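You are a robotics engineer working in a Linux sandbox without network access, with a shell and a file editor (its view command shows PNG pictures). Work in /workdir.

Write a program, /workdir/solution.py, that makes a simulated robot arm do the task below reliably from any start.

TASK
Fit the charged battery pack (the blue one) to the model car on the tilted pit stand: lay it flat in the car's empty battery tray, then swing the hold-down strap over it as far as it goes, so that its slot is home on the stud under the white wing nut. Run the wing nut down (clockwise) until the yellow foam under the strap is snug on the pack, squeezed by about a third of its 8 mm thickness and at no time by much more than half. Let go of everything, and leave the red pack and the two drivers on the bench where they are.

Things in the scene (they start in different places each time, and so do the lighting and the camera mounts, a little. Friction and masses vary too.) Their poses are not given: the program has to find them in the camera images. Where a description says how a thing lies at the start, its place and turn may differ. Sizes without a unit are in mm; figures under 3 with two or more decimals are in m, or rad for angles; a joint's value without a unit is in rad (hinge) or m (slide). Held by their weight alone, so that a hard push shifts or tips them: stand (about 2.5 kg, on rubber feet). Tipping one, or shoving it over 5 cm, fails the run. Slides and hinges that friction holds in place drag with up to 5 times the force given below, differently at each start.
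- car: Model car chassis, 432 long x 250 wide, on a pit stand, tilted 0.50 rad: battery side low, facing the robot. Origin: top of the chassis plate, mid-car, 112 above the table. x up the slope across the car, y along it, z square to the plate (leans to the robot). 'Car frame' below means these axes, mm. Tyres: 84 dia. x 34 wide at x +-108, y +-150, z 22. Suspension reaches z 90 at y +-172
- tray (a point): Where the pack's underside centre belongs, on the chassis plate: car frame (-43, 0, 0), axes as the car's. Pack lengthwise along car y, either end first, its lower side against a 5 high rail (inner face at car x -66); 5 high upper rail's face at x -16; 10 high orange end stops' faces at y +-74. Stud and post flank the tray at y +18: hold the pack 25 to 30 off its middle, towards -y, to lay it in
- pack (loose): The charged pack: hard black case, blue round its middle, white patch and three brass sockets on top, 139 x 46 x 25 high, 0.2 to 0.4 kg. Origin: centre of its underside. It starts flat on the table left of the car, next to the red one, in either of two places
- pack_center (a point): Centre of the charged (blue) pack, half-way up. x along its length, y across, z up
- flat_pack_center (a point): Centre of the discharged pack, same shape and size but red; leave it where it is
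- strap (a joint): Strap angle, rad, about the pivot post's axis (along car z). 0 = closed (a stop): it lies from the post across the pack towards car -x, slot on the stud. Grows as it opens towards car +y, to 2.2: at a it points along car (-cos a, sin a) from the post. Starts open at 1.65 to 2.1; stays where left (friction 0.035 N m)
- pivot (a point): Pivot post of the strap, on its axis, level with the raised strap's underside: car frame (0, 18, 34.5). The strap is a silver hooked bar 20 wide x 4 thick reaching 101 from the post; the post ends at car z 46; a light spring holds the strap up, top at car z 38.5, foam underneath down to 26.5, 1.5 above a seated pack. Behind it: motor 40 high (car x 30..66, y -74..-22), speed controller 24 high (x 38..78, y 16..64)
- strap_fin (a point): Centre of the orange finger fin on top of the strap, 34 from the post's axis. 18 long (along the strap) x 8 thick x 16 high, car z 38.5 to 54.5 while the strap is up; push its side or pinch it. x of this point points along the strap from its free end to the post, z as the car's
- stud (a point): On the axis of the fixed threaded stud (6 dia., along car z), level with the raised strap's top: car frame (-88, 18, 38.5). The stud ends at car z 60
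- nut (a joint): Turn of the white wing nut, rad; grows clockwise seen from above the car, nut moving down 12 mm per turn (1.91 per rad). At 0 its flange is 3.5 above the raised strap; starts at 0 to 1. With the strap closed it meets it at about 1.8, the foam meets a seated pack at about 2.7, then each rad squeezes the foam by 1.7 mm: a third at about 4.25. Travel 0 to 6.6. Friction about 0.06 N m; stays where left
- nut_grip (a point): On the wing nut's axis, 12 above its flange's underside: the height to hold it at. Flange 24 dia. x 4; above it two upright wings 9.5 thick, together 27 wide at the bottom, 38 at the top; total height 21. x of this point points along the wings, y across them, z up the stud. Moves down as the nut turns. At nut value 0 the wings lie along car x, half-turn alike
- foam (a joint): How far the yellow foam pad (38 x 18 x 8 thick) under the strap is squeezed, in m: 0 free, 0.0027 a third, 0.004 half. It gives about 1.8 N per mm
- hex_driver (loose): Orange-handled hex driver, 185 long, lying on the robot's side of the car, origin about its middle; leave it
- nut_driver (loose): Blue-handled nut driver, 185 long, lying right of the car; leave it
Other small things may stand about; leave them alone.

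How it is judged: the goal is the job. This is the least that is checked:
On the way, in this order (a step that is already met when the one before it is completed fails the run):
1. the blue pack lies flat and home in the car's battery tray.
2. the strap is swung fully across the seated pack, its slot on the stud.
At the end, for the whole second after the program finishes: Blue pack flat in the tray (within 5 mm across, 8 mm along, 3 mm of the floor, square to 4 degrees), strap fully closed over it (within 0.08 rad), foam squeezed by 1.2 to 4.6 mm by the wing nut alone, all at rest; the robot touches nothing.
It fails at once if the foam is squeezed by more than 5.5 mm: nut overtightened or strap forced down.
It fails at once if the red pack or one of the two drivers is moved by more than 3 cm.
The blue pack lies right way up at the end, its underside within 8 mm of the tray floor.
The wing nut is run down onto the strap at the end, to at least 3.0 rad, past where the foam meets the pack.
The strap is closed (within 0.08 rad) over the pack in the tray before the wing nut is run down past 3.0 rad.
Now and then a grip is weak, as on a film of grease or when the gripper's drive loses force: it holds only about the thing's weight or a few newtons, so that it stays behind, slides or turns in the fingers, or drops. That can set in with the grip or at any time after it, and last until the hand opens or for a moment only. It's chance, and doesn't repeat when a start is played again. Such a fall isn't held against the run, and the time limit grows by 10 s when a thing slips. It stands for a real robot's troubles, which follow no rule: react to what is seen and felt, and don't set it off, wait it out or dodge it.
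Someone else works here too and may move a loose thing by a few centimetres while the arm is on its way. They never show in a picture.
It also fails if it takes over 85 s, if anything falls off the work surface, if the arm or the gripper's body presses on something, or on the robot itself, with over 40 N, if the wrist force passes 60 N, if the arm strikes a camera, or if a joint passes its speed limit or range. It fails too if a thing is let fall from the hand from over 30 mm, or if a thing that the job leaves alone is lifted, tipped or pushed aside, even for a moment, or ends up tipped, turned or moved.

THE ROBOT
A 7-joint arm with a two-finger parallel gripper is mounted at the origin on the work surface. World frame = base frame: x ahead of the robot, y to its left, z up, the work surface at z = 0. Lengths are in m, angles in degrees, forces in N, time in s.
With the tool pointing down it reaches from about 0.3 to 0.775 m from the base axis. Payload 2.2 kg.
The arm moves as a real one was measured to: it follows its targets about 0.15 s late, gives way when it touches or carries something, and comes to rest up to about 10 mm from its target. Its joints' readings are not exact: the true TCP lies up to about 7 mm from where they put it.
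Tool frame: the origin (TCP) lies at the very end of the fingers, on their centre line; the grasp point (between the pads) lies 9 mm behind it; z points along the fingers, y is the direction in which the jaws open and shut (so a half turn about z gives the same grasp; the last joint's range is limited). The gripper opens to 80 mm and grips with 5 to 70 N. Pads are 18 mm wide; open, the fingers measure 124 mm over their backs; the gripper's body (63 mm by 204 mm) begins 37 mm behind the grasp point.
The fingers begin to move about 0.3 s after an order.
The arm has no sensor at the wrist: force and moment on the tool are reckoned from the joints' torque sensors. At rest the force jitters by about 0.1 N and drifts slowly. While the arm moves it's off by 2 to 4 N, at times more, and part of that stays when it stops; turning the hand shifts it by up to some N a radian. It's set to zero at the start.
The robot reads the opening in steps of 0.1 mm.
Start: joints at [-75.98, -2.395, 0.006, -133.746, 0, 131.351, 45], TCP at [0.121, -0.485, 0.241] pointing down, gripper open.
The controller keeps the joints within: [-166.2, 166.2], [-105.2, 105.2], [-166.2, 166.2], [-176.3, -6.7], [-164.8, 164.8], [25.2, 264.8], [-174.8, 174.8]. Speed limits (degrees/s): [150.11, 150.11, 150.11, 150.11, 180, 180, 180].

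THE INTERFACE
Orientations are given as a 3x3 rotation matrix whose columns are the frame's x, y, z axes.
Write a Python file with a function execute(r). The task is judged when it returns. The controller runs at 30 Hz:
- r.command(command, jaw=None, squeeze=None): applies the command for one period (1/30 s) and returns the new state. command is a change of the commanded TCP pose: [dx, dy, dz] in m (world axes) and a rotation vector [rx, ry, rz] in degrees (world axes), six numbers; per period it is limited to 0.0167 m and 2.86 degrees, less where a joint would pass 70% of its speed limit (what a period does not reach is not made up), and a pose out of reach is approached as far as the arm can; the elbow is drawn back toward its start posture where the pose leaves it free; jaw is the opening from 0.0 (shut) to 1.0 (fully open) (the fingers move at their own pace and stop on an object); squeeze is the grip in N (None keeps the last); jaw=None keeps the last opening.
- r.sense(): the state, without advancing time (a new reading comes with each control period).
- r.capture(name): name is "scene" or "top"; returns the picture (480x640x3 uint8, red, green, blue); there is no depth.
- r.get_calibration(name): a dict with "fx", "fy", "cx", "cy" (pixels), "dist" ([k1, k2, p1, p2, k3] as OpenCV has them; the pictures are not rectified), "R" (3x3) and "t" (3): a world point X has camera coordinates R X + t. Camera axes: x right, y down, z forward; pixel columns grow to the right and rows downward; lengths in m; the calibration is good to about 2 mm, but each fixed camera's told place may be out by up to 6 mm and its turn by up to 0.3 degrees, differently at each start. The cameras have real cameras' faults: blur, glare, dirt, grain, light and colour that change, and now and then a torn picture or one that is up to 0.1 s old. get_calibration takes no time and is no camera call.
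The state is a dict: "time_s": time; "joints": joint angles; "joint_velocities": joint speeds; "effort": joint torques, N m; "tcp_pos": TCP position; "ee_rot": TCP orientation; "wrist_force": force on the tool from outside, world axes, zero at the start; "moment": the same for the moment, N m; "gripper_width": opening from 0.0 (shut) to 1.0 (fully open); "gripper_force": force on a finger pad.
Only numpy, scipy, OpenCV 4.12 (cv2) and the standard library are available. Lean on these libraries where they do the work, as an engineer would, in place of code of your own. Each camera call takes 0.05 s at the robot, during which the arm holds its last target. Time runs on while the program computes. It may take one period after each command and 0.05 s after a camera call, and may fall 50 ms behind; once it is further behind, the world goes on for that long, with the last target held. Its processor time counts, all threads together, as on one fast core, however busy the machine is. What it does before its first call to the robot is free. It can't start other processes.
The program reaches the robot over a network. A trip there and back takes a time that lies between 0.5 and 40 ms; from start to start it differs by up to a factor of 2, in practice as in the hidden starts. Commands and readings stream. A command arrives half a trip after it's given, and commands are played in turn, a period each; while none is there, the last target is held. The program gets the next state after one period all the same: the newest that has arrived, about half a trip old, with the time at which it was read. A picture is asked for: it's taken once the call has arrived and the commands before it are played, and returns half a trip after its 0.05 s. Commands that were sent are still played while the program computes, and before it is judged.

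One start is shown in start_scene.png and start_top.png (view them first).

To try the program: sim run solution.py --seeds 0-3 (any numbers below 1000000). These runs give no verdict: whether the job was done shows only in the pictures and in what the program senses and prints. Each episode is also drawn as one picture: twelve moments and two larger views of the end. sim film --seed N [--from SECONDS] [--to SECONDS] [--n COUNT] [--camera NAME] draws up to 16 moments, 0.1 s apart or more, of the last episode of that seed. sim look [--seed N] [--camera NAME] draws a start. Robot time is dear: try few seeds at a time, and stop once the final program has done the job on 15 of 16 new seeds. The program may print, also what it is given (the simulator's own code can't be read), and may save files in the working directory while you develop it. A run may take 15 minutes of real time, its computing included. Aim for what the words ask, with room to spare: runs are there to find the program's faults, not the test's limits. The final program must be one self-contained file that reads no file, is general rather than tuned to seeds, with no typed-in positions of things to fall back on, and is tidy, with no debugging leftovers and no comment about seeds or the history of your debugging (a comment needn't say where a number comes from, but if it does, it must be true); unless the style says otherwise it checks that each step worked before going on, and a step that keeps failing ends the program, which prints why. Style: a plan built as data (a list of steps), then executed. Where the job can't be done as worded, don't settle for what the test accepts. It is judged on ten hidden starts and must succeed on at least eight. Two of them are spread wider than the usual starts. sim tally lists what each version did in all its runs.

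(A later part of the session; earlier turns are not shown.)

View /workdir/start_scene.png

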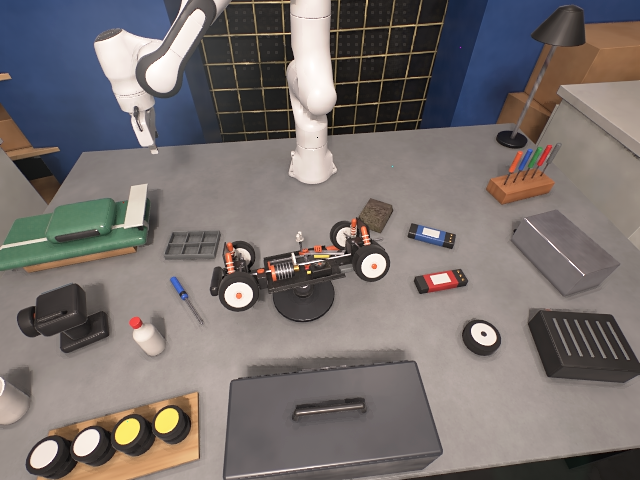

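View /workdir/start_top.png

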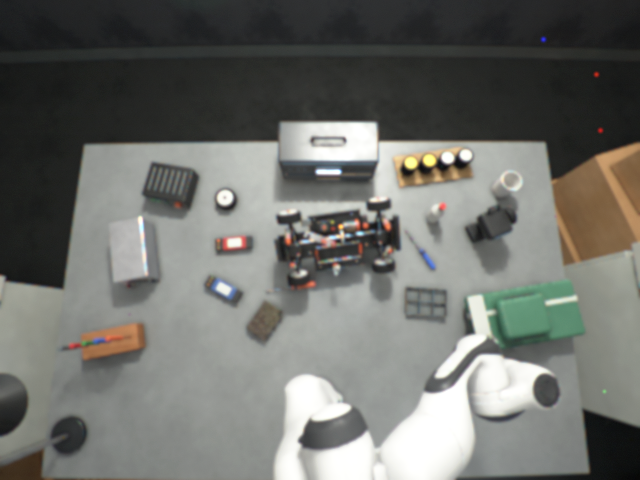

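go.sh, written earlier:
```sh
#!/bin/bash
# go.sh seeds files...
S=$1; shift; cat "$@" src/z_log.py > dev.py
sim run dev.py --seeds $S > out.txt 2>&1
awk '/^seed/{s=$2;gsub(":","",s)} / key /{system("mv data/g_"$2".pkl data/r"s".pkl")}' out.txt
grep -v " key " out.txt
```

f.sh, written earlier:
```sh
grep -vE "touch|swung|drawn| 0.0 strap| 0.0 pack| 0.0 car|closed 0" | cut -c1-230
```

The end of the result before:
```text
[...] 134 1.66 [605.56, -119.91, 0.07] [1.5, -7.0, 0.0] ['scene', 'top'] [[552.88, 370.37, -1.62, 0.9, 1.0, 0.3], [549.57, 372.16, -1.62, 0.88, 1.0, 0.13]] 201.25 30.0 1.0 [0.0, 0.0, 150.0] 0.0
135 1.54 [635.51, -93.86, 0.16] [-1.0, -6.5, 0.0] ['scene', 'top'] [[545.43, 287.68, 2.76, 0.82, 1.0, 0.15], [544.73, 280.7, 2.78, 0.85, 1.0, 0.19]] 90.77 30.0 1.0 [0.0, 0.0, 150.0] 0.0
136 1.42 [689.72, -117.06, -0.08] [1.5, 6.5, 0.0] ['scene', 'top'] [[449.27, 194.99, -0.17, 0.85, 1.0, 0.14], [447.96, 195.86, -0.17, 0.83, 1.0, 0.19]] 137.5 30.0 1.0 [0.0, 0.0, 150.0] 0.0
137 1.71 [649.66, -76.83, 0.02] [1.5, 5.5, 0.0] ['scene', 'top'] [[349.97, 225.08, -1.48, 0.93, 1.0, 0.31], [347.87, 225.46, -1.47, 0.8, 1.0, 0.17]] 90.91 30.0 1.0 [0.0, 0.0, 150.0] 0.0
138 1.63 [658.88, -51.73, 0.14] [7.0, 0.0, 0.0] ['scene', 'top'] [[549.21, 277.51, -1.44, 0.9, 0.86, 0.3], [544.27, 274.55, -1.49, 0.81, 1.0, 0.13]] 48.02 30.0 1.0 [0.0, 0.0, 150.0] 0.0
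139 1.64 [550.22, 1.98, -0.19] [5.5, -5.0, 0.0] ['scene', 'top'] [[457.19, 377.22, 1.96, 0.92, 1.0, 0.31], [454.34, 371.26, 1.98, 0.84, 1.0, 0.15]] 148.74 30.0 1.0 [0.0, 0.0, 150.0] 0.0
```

```bash
cd /workdir; awk 'length>120{print FNR": "$0}' solution.py
```

```text
266:         fit = least_squares(miss, np.zeros(len(values)), x_scale=3.0, loss="soft_l1", f_scale=0.1, ftol=5e-4, max_nfev=15)
271:     return PackFit(values, 1 - fit.fun @ fit.fun / (seen.var(0).sum() * len(seen) + 1e-9), len(u) / around.sum(), blueness)
467:         self.expected = Pose(was.pos + 0.25 * (late.pos - was.pos), turn(0.25 * turn_between(was.rot, late.rot)) @ was.rot)
946:                 surprise = 0.06 * (heading != known.heading) + 0.006 * np.clip(abs(fit.values[0] - known.along) - 2, 0, 8)
1106:         if not (fit.match > 0.3 and fit.blueness > 0.08 and abs(along) < 12 and -7 < height < 3.5 and abs(pitch) < 0.07):
1136:             arm.tick(arm.goal.shifted(1.3 * (np.clip(load - 1, -1, 0.5) * Z - np.clip(2 * load - 1, 0, 1) * long_end)), 0)
```

```bash
cd /workdir; python3 - <<'E'
def rep(p,*prs):
    s=open(p).read()
    for a,b in prs:
        assert a in s,a; s=s.replace(a,b)
    open(p,'w').write(s)
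rep('src/a_vision.py',("np.zeros(len(values)), x_scale","np.zeros(3), x_scale"),
("    return PackFit(values, 1 - fit.fun @ fit.fun / (seen.var(0).sum() * len(seen) + 1e-9), len(u)","    match = 1 - fit.fun @ fit.fun / (seen.var(0).sum() * len(seen) + 1e-9)\n    return PackFit(values, match, len(u)"))
rep('src/b_arm.py',("        self.expected = Pose(was.pos + 0.25 * (late.pos - was.pos), turn(0.25 * turn_between(was.rot, late.rot)) @ was.rot)","        advance = 0.25 * gap(was, late)\n        self.expected = Pose(was.pos + advance[:3], turn(advance[3:]) @ was.rot)"))
rep('src/c_job.py',("                surprise = 0.06 * (heading != known.heading) + 0.006 * np.clip(abs(fit.values[0] - known.along) - 2, 0, 8)","                slid = np.clip(abs(fit.values[0] - known.along) - 2, 0, 8)\n                surprise = 0.06 * (heading != known.heading) + 0.006 * slid"),
("        if not (fit.match > 0.3 and fit.blueness > 0.08 and abs(along) < 12 and -7 < height < 3.5 and abs(pitch) < 0.07):","        home = abs(along) < 12 and -7 < height < 3.5 and abs(pitch) < 0.07\n        if fit.match < 0.3 or fit.blueness < 0.08 or not home:"),
("""            load = (arm.force - calm)[2] / 9
            if height() < 4:
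                break
            arm.tick(arm.goal.shifted(1.3 * (np.clip(load - 1, -1, 0.5) * Z - np.clip(2 * load - 1, 0, 1) * long_end)), 0)""","""            if height() < 4:
                break
            load = (arm.force - calm)[2] / 9
            heading = np.clip(load - 1, -1, 0.5) * Z - np.clip(2 * load - 1, 0, 1) * long_end
            arm.tick(arm.goal.shifted(1.3 * heading), firm=0)"""))
E
python3 build.py; python3 lint.py solution.py u; sim run solution.py --seeds 200-203
```

```text
unused ['execute']
seed 200: ran (56.31 s, 1.06 s of it while the program computed)
  peaks (forces smoothed over 0.04 s; joint_speed as a share of its limit): {'wrist_N': 9.64, 'joint_speed': 0.6}
  printed:
    Done: pack seated, strap closed, wing nut at 4.23 rad.
seed 201: ran (59.13 s, 1.07 s of it while the program computed)
  peaks (forces smoothed over 0.04 s; joint_speed as a share of its limit): {'wrist_N': 12.75, 'joint_speed': 0.52}
  printed:
    Done: pack seated, strap closed, wing nut at 4.23 rad.
seed 202: ran (56.17 s, 1.05 s of it while the program computed)
  peaks (forces smoothed over 0.04 s; joint_speed as a share of its limit): {'wrist_N': 12.39, 'joint_speed': 0.63}
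  printed:
    Done: pack seated, strap closed, wing nut at 4.24 rad.
seed 203: ran (29.31 s, 2.01 s of it while the program computed)
  peaks (forces smoothed over 0.04 s; joint_speed as a share of its limit): {'wrist_N': 8.86, 'joint_speed': 0.56}
  printed:
    'approach the pack' failed: the pack lies too close to the car for the hand
    'approach the pack' failed: the pack lies too close to the car for the hand
    'approach the pack' failed: the pack lies too close to the car for the hand
    Stopping: 'approach the pack' failed 3 times.
seed 200 drawn, picture: /workdir/pics/film_102_200.png
seed 201 drawn, picture: /workdir/pics/film_102_201.png
seed 202 drawn, picture: /workdir/pics/film_102_202.png
seed 203 drawn, picture: /workdir/pics/film_102_203.png
4 run
```

View /workdir/pics/film_102_203.png

View /workdir/pics/film_102_200.png

```bash
cd /workdir; cat grab.py; ls *.sh
```

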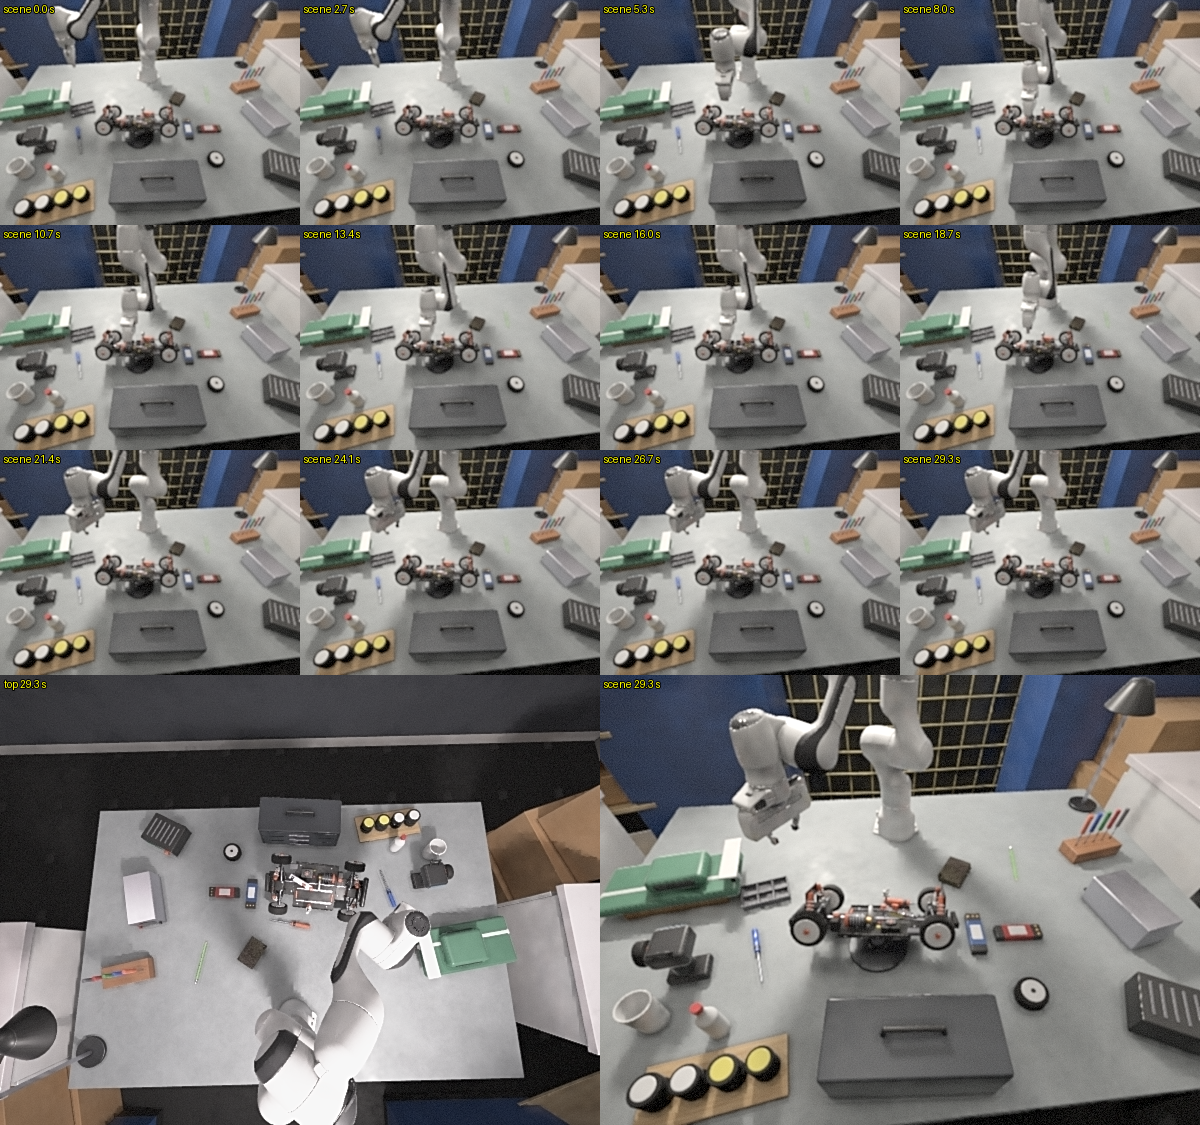

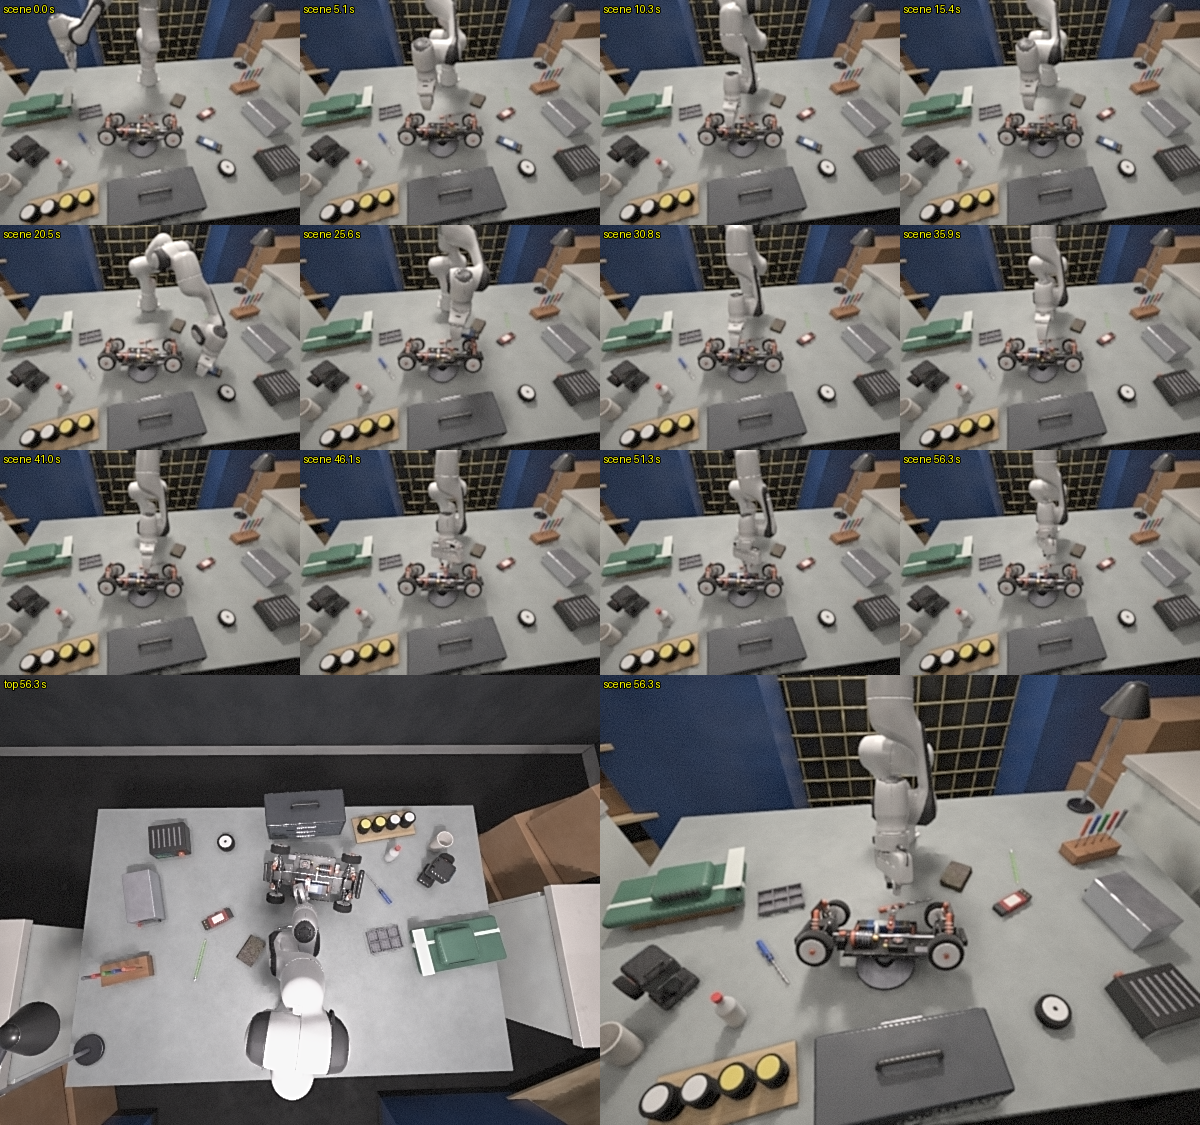

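```text
import numpy as np, pickle, os, time
def execute(r):
    d={'cal':{n:r.get_calibration(n) for n in('scene','top')},'s':r.sense()}
    d['img']={n:[r.capture(n) for i in range(3)] for n in('scene','top')}
    k='%d'%(abs(d['cal']['top']['t'][0])*1e7)
    print('key',k)
    pickle.dump(d,open('data/g_%s.pkl'%k,'wb'))
f.sh
go.sh
```

```bash
cd /workdir; export OMP_NUM_THREADS=1; sim run grab.py --seeds 203 > o2.txt; mv data/g_$(awk '/ key /{print $2}' o2.txt).pkl data/s203.pkl
python3 - <<'E'
p='src/c_job.py';s=open(p).read()
a=s.index('    def best_push');b=s.index('    def go_to_entry')
s=s[:a]+'''    def pushing_pose(self, ahead, endwise):
        """(pose, entry point) of the shut fingers behind the pack, leaning clear of the car; None if there is no room.

        `ahead` is the pack's pose with its x axis turned to the push.
        """
        away = np.sign(self.car.to_local(ahead.pos)[1]) * self.car.rot[:, 1]
        for lean in (0, 0.3, 0.6):
            if endwise:
                place = [-PACK_HALF_LENGTH - TIP_HALF_THICKNESS - 10, 0, 10 + 8 * lean]
                rot = turn(-lean * np.sign(away @ ahead.rot[:, 1]) * X) @ pointing_down(np.pi / 2)
            else:
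                place = [-PACK_HALF_WIDTH - TIP_HALF_WIDTH - 10 - 20 * lean, 0, 10]
                rot = turn(lean * Y) @ pointing_down(0)
            tools = [ahead.child(place, rot @ turn(flip * Z)) for flip in (0, np.pi)]
            tool = min(tools, key=lambda pose: abs(self.arm.turns_to(pose)[2]))
            clearance, entry = self.way_in(tool, 0)
            if clearance > LEAST_CLEARANCE:
                self.say('lean', lean, clearance)
                return tool, entry
        return None

    def best_push(self):
        """(start pose, entry point, stroke) of the least push over bare bench that makes room to grip the pack."""
        car = self.car.to_world(np.vstack(CAR_SOLIDS))
        obstacles = KDTree(np.vstack([self.red_pack.to_world(PACK_FOOTPRINT), car[car[:, 2] < 35]])[:, :2])
        footprint, options = self.pack.to_world(PACK_FOOTPRINT), []
        for quarter in range(4):
            ahead = self.pack.child(np.zeros(3), turn(quarter * np.pi / 2 * Z))
            start = self.pushing_pose(ahead, quarter % 2 == 0)
            for distance in range(20, 201, 20) if start else ():
                shift = distance * ahead.rot[:, 0]
                if obstacles.query((footprint + shift)[:, :2])[0].min() < 12 or cluttered(self.bench, footprint + shift):
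                    break
                clearance = self.best_grasp(self.pack.shifted(shift)).clearance
                if clearance > LEAST_CLEARANCE:
                    cost = distance + 10 * max(AMPLE_CLEARANCE - clearance, 0) + 30 * (quarter % 2 == 0)
                    options.append((cost, (*start, shift + 10 * ahead.rot[:, 0])))
                    self.say('push', quarter, distance, clearance)
                if clearance > AMPLE_CLEARANCE or hand_clearance(start[0].shifted(shift + 30 * ahead.rot[:, 0]), 0, car) < 6:
                    break
        return min(options, key=lambda option: option[0])[1] if options else None

'''+s[b:]
s=s.replace('''            clearance, entry = self.way_in(tool, 0)
            if clearance > LEAST_CLEARANCE:
                self.say('lean', lean, clearance)''','''            clearance, entry = self.way_in(tool, 0)
            stroke = [hand_clearance(tool.shifted(step * ahead.rot[:, 0]), 0, car) for step in range(30, 211, 30)]
            if min(clearance, *stroke) > LEAST_CLEARANCE:
                self.say('lean', lean, clearance, min(stroke))''').replace("def pushing_pose(self, ahead, endwise):","def pushing_pose(self, ahead, endwise, car):").replace("self.pushing_pose(ahead, quarter % 2 == 0)","self.pushing_pose(ahead, quarter % 2 == 0, car)").replace(" or hand_clearance(start[0].shifted(shift + 30 * ahead.rot[:, 0]), 0, car) < 6","")
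s=s.replace("`ahead` is the pack's pose with its x axis turned to the push.","`ahead` is the pack's pose with its x axis turned to the push, `car` the car's points.")
s=s.replace('''                if obstacles.query((footprint + shift)[:, :2])[0].min() < 12 or cluttered(self.bench, footprint + shift):''','''                swept = footprint + shift
                if obstacles.query(swept[:, :2])[0].min() < 12 or cluttered(self.bench, swept):''')
s=s.replace('''        self.pack = self.red_pack = None
''','''        self.pack = self.red_pack = None
        self.bench = None                   # the first top view, with the car and the blue pack hidden
''')
s=s.replace('''        return True

    def find_pack''','''        if self.bench is None:
            self.bench = views[1]
            self.bench.hide([benches["top"].child(*self.pack).to_world(grid([-82, 82], [-35, 35], [0, PACK_HEIGHT]))])
        return True

    def find_pack''')
open(p,'w').write(s)
p='src/a_vision.py';s=open(p).read()
s=s.replace('''def strap_frame(angle):''','''def cluttered(view, points):
    """Whether something dark or coloured lies on the bench at `points`."""
    red, green, blue = (view.sample(view.image[..., channel], points + 8 * Z) for channel in range(3))
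    odd = (green < 0.4) | (np.abs(red - green) + np.abs(blue - green) > 0.3)
    return (odd & (view.sample(view.hidden, points + 8 * Z) == 0)).sum() > 3


def strap_frame(angle):''')
open(p,'w').write(s)
E
sed -i 's/g.clearance<9 and J.best_push()/o.clear();o.extend([0,0,round(g.clearance)]);g.clearance<9 and J.best_push()/;s/for x in a\[1:\]/for x in a/' t1.py; python3 t1.py "[100,108,127,203]"
cat > t5.py <<'E'
exec(open('t1.py').read().split('for s in eval')[0])
rng=np.random.default_rng(0);S=list(range(12))+list(range(100,140))+[203];C=Counter()
for s in S:
    J=Job(Rp(pickle.load(open(f'data/s{s}.pkl','rb'))));J.say=lambda *a:0;J.find_car();J.find_pack();p0=J.pack;o=[]
    if J.best_grasp(p0).clearance>70:C['ok']+=10;continue
    for k in range(10):
        J.pack=p0.shifted((k>0)*rng.uniform(16,35)*turn(rng.uniform(0,7)*Z)@X)
        if KDTree(J.red_pack.to_world(PACK_FOOTPRINT)).query(J.pack.to_world(PACK_FOOTPRINT))[0].min()<8:continue
        g=J.best_grasp(J.pack);r='ok'
        if g.clearance<9:
            p=J.best_push();r='push' if p else 'tight' if g.clearance>0 else 'none'
            if not p:
                c=cluttered;cluttered=lambda *a:0;r+='C'*bool(J.best_push());cluttered=c
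            o.append((r,round(g.clearance),p and round(np.linalg.norm(p[2]))))
        C[r]+=1
    if o:print(s,o)
print(C)
E
python3 t5.py
```

```text
100 1.56 -25 0.0 0.03
108 1.66 -2 lean 0.0 54.66 41.23 push 0.0 40.0 11.21 push 0.0 60.0 11.21 push 0.0 80.0 20.68 lean 0.0 11.99 31.35 push 1.0 20.0 11.16 push 1.0 40.0 21.88 lean 0.0 54.66 41.52 push 2.0 20.0 10.06 push 2.0 40.0 18.64 0.0 0.07
127 1.67 -1 lean 0.3 34.2 32.58 push 0.0 20.0 18.24 lean 0.3 73.8 32.8 push 2.0 180.0 13.55 lean 0.6 33.12 60.45 push 3.0 20.0 15.16 push 3.0 40.0 23.21 0.0 0.12
203 0.92 -11 lean 0.0 25.03 20.58 push 0.0 100.0 18.48 lean 0.0 38.8 20.93 push 2.0 120.0 11.48 push 2.0 140.0 12.88 push 2.0 160.0 16.46 push 2.0 200.0 12.88 lean 0.3 12.05 40.0 0.0 0.13
5 [('push', 5, 50), ('push', 4, 50)]
100 [('none', -25, None), ('none', -10, None), ('none', -32, None), ('none', -22, None), ('none', -23, None), ('none', -13, None), ('none', -11, None), ('none', -35, None), ('none', -17, None), ('none', -17, None)]
102 [('push', -4, 90), ('push', -5, 70), ('push', -7, 90), ('push', 3, 50), ('none', -7, None), ('push', -6, 50)]
108 [('push', -2, 50), ('push', -3, 70), ('push', -15, 70), ('push', -21, 70), ('push', -1, 50), ('push', -5, 50), ('push', 0, 30)]
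109 [('push', 8, 30), ('push', -4, 30)]
118 [('push', -1, 70), ('push', 2, 30), ('push', 1, 50), ('push', 1, 30)]
120 [('push', -5, 50), ('push', 8, 50), ('push', 8, 30)]
127 [('push', -1, 50), ('push', -4, 50), ('push', -11, 70), ('push', -16, 70), ('push', 9, 30)]
203 [('push', -11, 110), ('push', -18, 130), ('push', -23, 150), ('push', -19, 150), ('tight', 8, None), ('push', -5, 90), ('push', -12, 90), ('none', -7, None), ('push', -18, 130)]
Counter({'ok': 481, 'push': 35, 'none': 12, 'tight': 1})
```

```bash
cd /workdir; ./go.sh 203 src/[abc]_*.py | sh f.sh; grep drawn out.txt
```

```text
seed 203: ran (84.64 s, 2.27 s of it while the program computed)
  peaks (forces smoothed over 0.04 s; joint_speed as a share of its limit): {'wrist_N': 11.06, 'joint_speed': 0.58}; upsets: ['pack was moved 23 mm at 19.3 s']
  printed:
    13.6 offset [1.79, -2.28, 1.96] [-35.0, 20.0, 14.0, -149.0, -11.0, 196.0, -50.0]
    14.0 grasp 1.0 78.0 -8.53 [48.0, -18.0, 0.0, 3.14] [0.0, 0.0, 150.0]
    14.0 lean 0.0 27.29 22.56
    14.0 push 0.0 100.0 19.36
    14.0 lean 0.0 40.71 22.95
    14.0 push 2.0 120.0 13.21
    14.0 push 2.0 140.0 15.78
    14.0 push 2.0 160.0 16.83
    14.0 push 2.0 200.0 15.78
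    14.0 lean 0.3 13.09 41.43
    17.8 pack ['scene'] [[545.78, 188.24, 3.06, 0.89, 1.0, 0.16]]
    17.8 grasp 1.0 78.0 -10.69 [48.0, -18.0, 0.0, 3.14] [0.0, 0.0, 150.0]
    17.8 lean 0.0 24.97 20.62
    17.8 push 0.0 100.0 17.25
    17.8 push 0.0 120.0 19.15
    17.8 lean 0.0 38.82 20.82
    17.8 push 2.0 120.0 11.33
    17.8 push 2.0 140.0 13.09
    17.8 push 2.0 160.0 17.58
    17.8 push 2.0 200.0 13.09
    17.8 lean 0.3 11.8 39.84
    28.7 pack ['scene'] [[451.16, 225.68, 2.84, 0.87, 1.0, 0.08]]
    28.7 grasp 1.0 78.0 37.22 [30.0, -18.0, 0.0, 3.14] [0.0, 0.0, 150.0]
    33.8 gripped 45.47 29.49 [0.11, -0.46, 0.15]
    'ease the pack off the bench' failed: the grip on the pack gave way
    36.1 pack ['scene'] [[450.86, 224.69, 2.8, 0.87, 1.0, 0.09]]
    36.1 grasp 1.0 78.0 39.91 [30.0, -18.0, 0.0, 3.14] [0.0, 0.0, 150.0]
    36.9 pack ['scene'] [[450.86, 224.7, 2.8, 0.87, 1.0, 0.09]]
    36.9 grasp 1.0 78.0 39.96 [30.0, -18.0, 0.0, 3.14] [0.0, 0.0, 150.0]
    40.9 gripped 45.47 29.49 [0.04, -0.72, -0.01]
    'ease the pack off the bench' failed: the grip on the pack gave way
    43.3 pack ['scene'] [[450.83, 224.31, 2.78, 0.88, 1.0, 0.09]]
    43.3 grasp 1.0 78.0 41.71 [30.0, -18.0, 0.0, 3.14] [0.0, 0.0, 150.0]
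    44.1 pack ['scene'] [[450.82, 224.32, 2.78, 0.88, 1.0, 0.09]]
    44.1 grasp 1.0 78.0 41.68 [30.0, -18.0, 0.0, 3.14] [0.0, 0.0, 150.0]
    48.1 gripped 45.32 69.69 [0.19, -0.56, -0.02]
    48.9 level [-1.3, -2.46, 0.01] [0.83, 0.75, 0.07] [-1.3, -2.49, 0.01] [0.83, 0.75, 0.07]
    50.4 level [1.5, -1.15, -0.0] [0.93, 0.82, 0.12] [10.59, -12.73, 1.41] [0.45, 0.64, 0.12]
    54.8 hold [0.49, 35.88, -17.28, 0.01, 0.0] [0.6, 32.49, -17.48, 0.01, 3.14] 45.32 69.73
    54.8 hold [0.32, 33.84, -20.0, 0.71, 3.14] [0.32, 33.81, -10.41, 0.81, 0.0] 45.32 69.73
    58.9 landed -40.0 1.0 0.29 0.27 0.63 63.61 [-39.86, -30.88, 9.98] [-28.0, 17.0, 12.0, -150.0, -6.0, 195.0, -49.0]
    60.9 squared [-0.29, -31.39, 11.87] 1.57
    62.4 seated [-1.8, 1.68, -0.04] [0.33, 0.3, 0.1]
    68.8 pushed [-35.99, 31.04, 45.25] 0.04 [0.1, 7.16, -1.01] [-5.0, 9.0, -4.0, -154.0, -8.0, 192.0, -38.0]
    74.5 nut 10.88 55.89 [-87.99, 18.93, 47.97] 0.5 [-5.0, 9.0, -6.0, -161.0, -8.0, 199.0, -101.0]
    79.9 turned 10.14 60.11 [-87.11, 18.38, 40.42] 4.23 [-31.0, 12.0, 25.0, -160.0, 15.0, 199.0, 92.0]
    'withdraw' failed: the strap is not seen closed
    'withdraw' failed: the strap is not seen closed
    Stopping: 'withdraw' failed 2 times.
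1 run
seed 203 drawn, picture: /workdir/pics/film_104_203.png
```

```bash
cd /workdir; export OMP_NUM_THREADS=1; grep closed out.txt; python3 tail.py 203 33.3 34.2 1;python3 tail.py 203 47.7 48.4 1; python3 sh.py 203 54 scene
```

View /workdir/pics/a.png

```text
    69.9 closed 0.22 0.22
    82.3 closed 0.1 0.16
    'withdraw' failed: the strap is not seen closed
    83.0 closed 0.14 0.2
    'withdraw' failed: the strap is not seen closed
33.32 [426.2 237.4  14.8] [422.6 235.   11.4] [-0.4 -1.5 -0.5] 0.0 73.3 [  27   26    2 -138   -3  164   94]
33.35 [426.2 237.4  14.8] [422.6 235.   11.4] [-0.4 -1.5 -0.4] 0.0 70.4 [  27   26    2 -138   -3  164   94]
33.38 [426.2 237.4  14.8] [422.6 235.   11.4] [-0.3 -1.6 -0.4] 0.0 67.2 [  27   26    2 -138   -3  164   94]
33.42 [426.2 237.4  14.8] [422.7 235.   11.4] [-0.4 -1.7 -0.4] 0.0 64.0 [  27   26    2 -138   -3  164   94]
33.45 [426.2 237.4  14.8] [422.7 235.   11.4] [-0.4 -1.8 -0.3] 0.0 60.7 [  27   26    2 -138   -3  164   94]
33.48 [426.2 237.4  14.8] [422.7 234.9  11.4] [-0.3 -1.9 -0.2] 0.0 57.4 [  27   26    2 -138   -3  164   94]
33.52 [426.2 237.4  14.8] [422.7 234.9  11.4] [ 0.  -1.9 -0.4] 0.0 54.1 [  27   26    2 -138   -3  164   94]
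33.55 [426.2 237.4  14.8] [422.7 234.9  11.4] [ 0.1 -1.9 -0.3] 0.0 50.8 [  27   26    2 -138   -3  164   94]
33.58 [426.2 237.4  14.8] [422.7 234.9  11.4] [ 0.1 -1.9 -0.4] 0.0 47.6 [  27   26    2 -138   -3  164   94]
33.62 [426.2 237.4  14.8] [422.7 235.   11.4] [-0.4 -2.4  0.5] 69.4 45.5 [  27   26    2 -138   -3  164   94]
33.65 [426.2 237.4  14.8] [422.7 235.   11.4] [-0.2 -1.9  0. ] 69.4 45.3 [  27   26    2 -138   -3  164   94]
33.68 [426.2 237.4  14.8] [422.7 234.9  11.4] [-0.2 -2.  -0.1] 69.4 45.3 [  27   26    2 -138   -3  164   94]
33.72 [426.2 237.4  14.8] [422.7 235.   11.4] [-0.4 -2.1  0.1] 69.4 45.3 [  27   26    2 -138   -3  164   94]
33.75 [426.2 237.4  14.8] [422.7 235.   11.4] [-0.5 -2.2  0.2] 69.4 45.3 [  27   26    2 -138   -3  164   94]
33.78 [426.2 237.4  14.8] [422.7 235.   11.4] [-1.1 -2.4  1.9] 29.5 45.5 [  27   26    2 -138   -3  164   94]
33.82 [426.1 237.6  15.4] [422.8 235.   11.5] [-0.5 -2.  -0.6] 12.9 45.6 [  27   26    2 -138   -3  164   94]
33.85 [429.1 239.2   8.5] [422.8 235.   11.5] [-0.2 -2.2 -1.2] 10.4 45.6 [  27   26    2 -138   -3  164   94]
33.88 [429.1 239.2   6.8] [422.8 235.   11.5] [-0.4 -2.3 -1. ] 9.8 45.6 [  27   26    2 -138   -3  164   94]
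33.92 [429.1 239.2   5.2] [422.8 235.   11.4] [-0.4 -2.4 -0.9] 9.7 45.6 [  27   26    2 -138   -3  164   94]
33.95 [429.2 239.2   3.5] [422.8 235.   11.4] [-0.3 -2.1  0. ] 9.7 45.6 [  27   26    2 -138   -3  164   94]
33.98 [429.2 239.2   1.8] [422.8 234.9  11.2] [ 0.2 -2.3  0.4] 9.7 45.6 [  27   27    2 -138   -3  164   94]
34.02 [429.2 239.2   0.1] [422.8 234.9  10.8] [-0.  -2.1  0.6] 9.7 45.6 [  27   27    2 -138   -3  164   94]
34.05 [426.4 237.7  14. ] [422.8 234.9  10.2] [-7.  -7.  25.9] 15.0 45.6 [  27   27    2 -138   -3  165   94]
34.08 [426.4 237.7  14. ] [422.9 235.   10.2] [-2.8 -3.9 10. ] 15.0 45.6 [  27   27    1 -138   -3  165   94]
34.12 [426.4 237.7  14. ] [422.9 235.   10.2] [-1.9 -3.8  8.6] 15.0 45.6 [  27   27    1 -138   -3  165   94]
34.15 [426.5 237.7  14. ] [423.1 235.1  10.3] [-0.3 -2.7  0.4] 15.0 45.6 [  27   27    1 -138   -3  165   94]
34.18 [426.5 237.7  14. ] [423.1 235.1  10.4] [-0.6 -2.4  0.6] 15.0 45.6 [  27   27    1 -138   -3  165   94]
47.73 [426.  237.8  15. ] [423.1 235.4  11.6] [-0.5 -0.8 -0.4] 0.0 64.0 [  28   26    1 -138   -1  164   95]
47.76 [426.  237.8  15. ] [423.1 235.3  11.6] [-0.5 -0.9 -0.5] 0.0 60.7 [  28   26    1 -138   -1  164   95]
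47.79 [425.9 237.8  15. ] [423.1 235.3  11.6] [-0.7 -0.9 -0.6] 0.0 57.4 [  28   26    1 -138   -1  164   95]
47.83 [425.9 237.8  15. ] [423.1 235.4  11.6] [-0.7 -0.9 -0.5] 0.0 54.1 [  28   26    1 -138   -1  164   95]
47.86 [425.9 237.8  15. ] [423.1 235.4  11.6] [-0.7 -0.9 -0.5] 0.0 50.8 [  28   26    1 -138   -1  164   95]
47.89 [425.9 237.8  15. ] [423.1 235.4  11.6] [-0.6 -0.9 -0.4] 0.0 47.6 [  28   26    1 -138   -1  164   95]
47.92 [425.9 237.8  15. ] [423.1 235.4  11.6] [-0.7 -0.8 -0.4] 69.7 45.3 [  28   26    1 -138   -1  164   95]
47.96 [425.9 237.8  15. ] [423.1 235.4  11.6] [-0.9 -1.   0.1] 69.7 45.3 [  28   26    1 -138   -1  164   95]
47.99 [425.9 237.8  15. ] [423.  235.3  11.6] [-1.  -1.1  0.2] 69.7 45.3 [  28   26    1 -138   -1  164   95]
48.02 [425.9 237.8  15. ] [423.1 235.4  11.6] [-1.  -1.   0.1] 69.7 45.3 [  28   26    1 -138   -1  164   95]
48.06 [425.9 237.8  15. ] [423.1 235.3  11.6] [-1.  -1.1  0.1] 69.7 45.3 [  28   26    1 -138   -1  164   95]
48.09 [425.9 237.8  15. ] [423.1 235.3  11.6] [-1.  -1.1  0.2] 69.7 45.3 [  28   26    1 -138   -1  164   95]
48.12 [426.  238.1  15.8] [423.1 235.3  11.6] [-1.  -1.1  0.1] 69.7 45.3 [  28   26    1 -138   -1  164   95]
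48.16 [424.5 237.3  19.3] [423.1 235.4  11.6] [-1.  -1.1  0.2] 69.7 45.3 [  28   26    1 -138   -1  164   95]
48.19 [423.8 236.8  21.1] [423.1 235.3  11.6] [-1.  -1.   0.1] 69.7 45.3 [  28   26    1 -138   -1  164   95]
48.23 [423.5 236.7  23. ] [423.1 235.4  11.6] [-0.9 -1.1  0.2] 69.7 45.3 [  28   26    1 -138   -1  164   95]
48.26 [423.5 236.6  25.6] [423.1 235.4  11.6] [-0.4 -0.8 -1.9] 69.7 45.3 [  28   26    1 -138   -1  164   95]
48.29 [423.4 236.6  28.7] [423.1 235.4  11.7] [-0.4 -0.8 -2.7] 69.7 45.3 [  28   26    1 -138   -1  164   95]
48.33 [423.4 236.5  31.8] [423.2 235.4  11.8] [-0.9 -0.9 -3.1] 69.7 45.3 [  28   26    1 -138   -1  164   95]
48.36 [423.4 236.5  35. ] [423.4 235.5  12.1] [-1.1 -1.  -4.1] 69.7 45.3 [  28   26    1 -138   -1  164   95]
48.39 [423.3 236.4  38.2] [423.8 235.7  12.8] [-1.  -1.  -4.9] 69.7 45.3 [  28   26    1 -138   -1  164   95]
```

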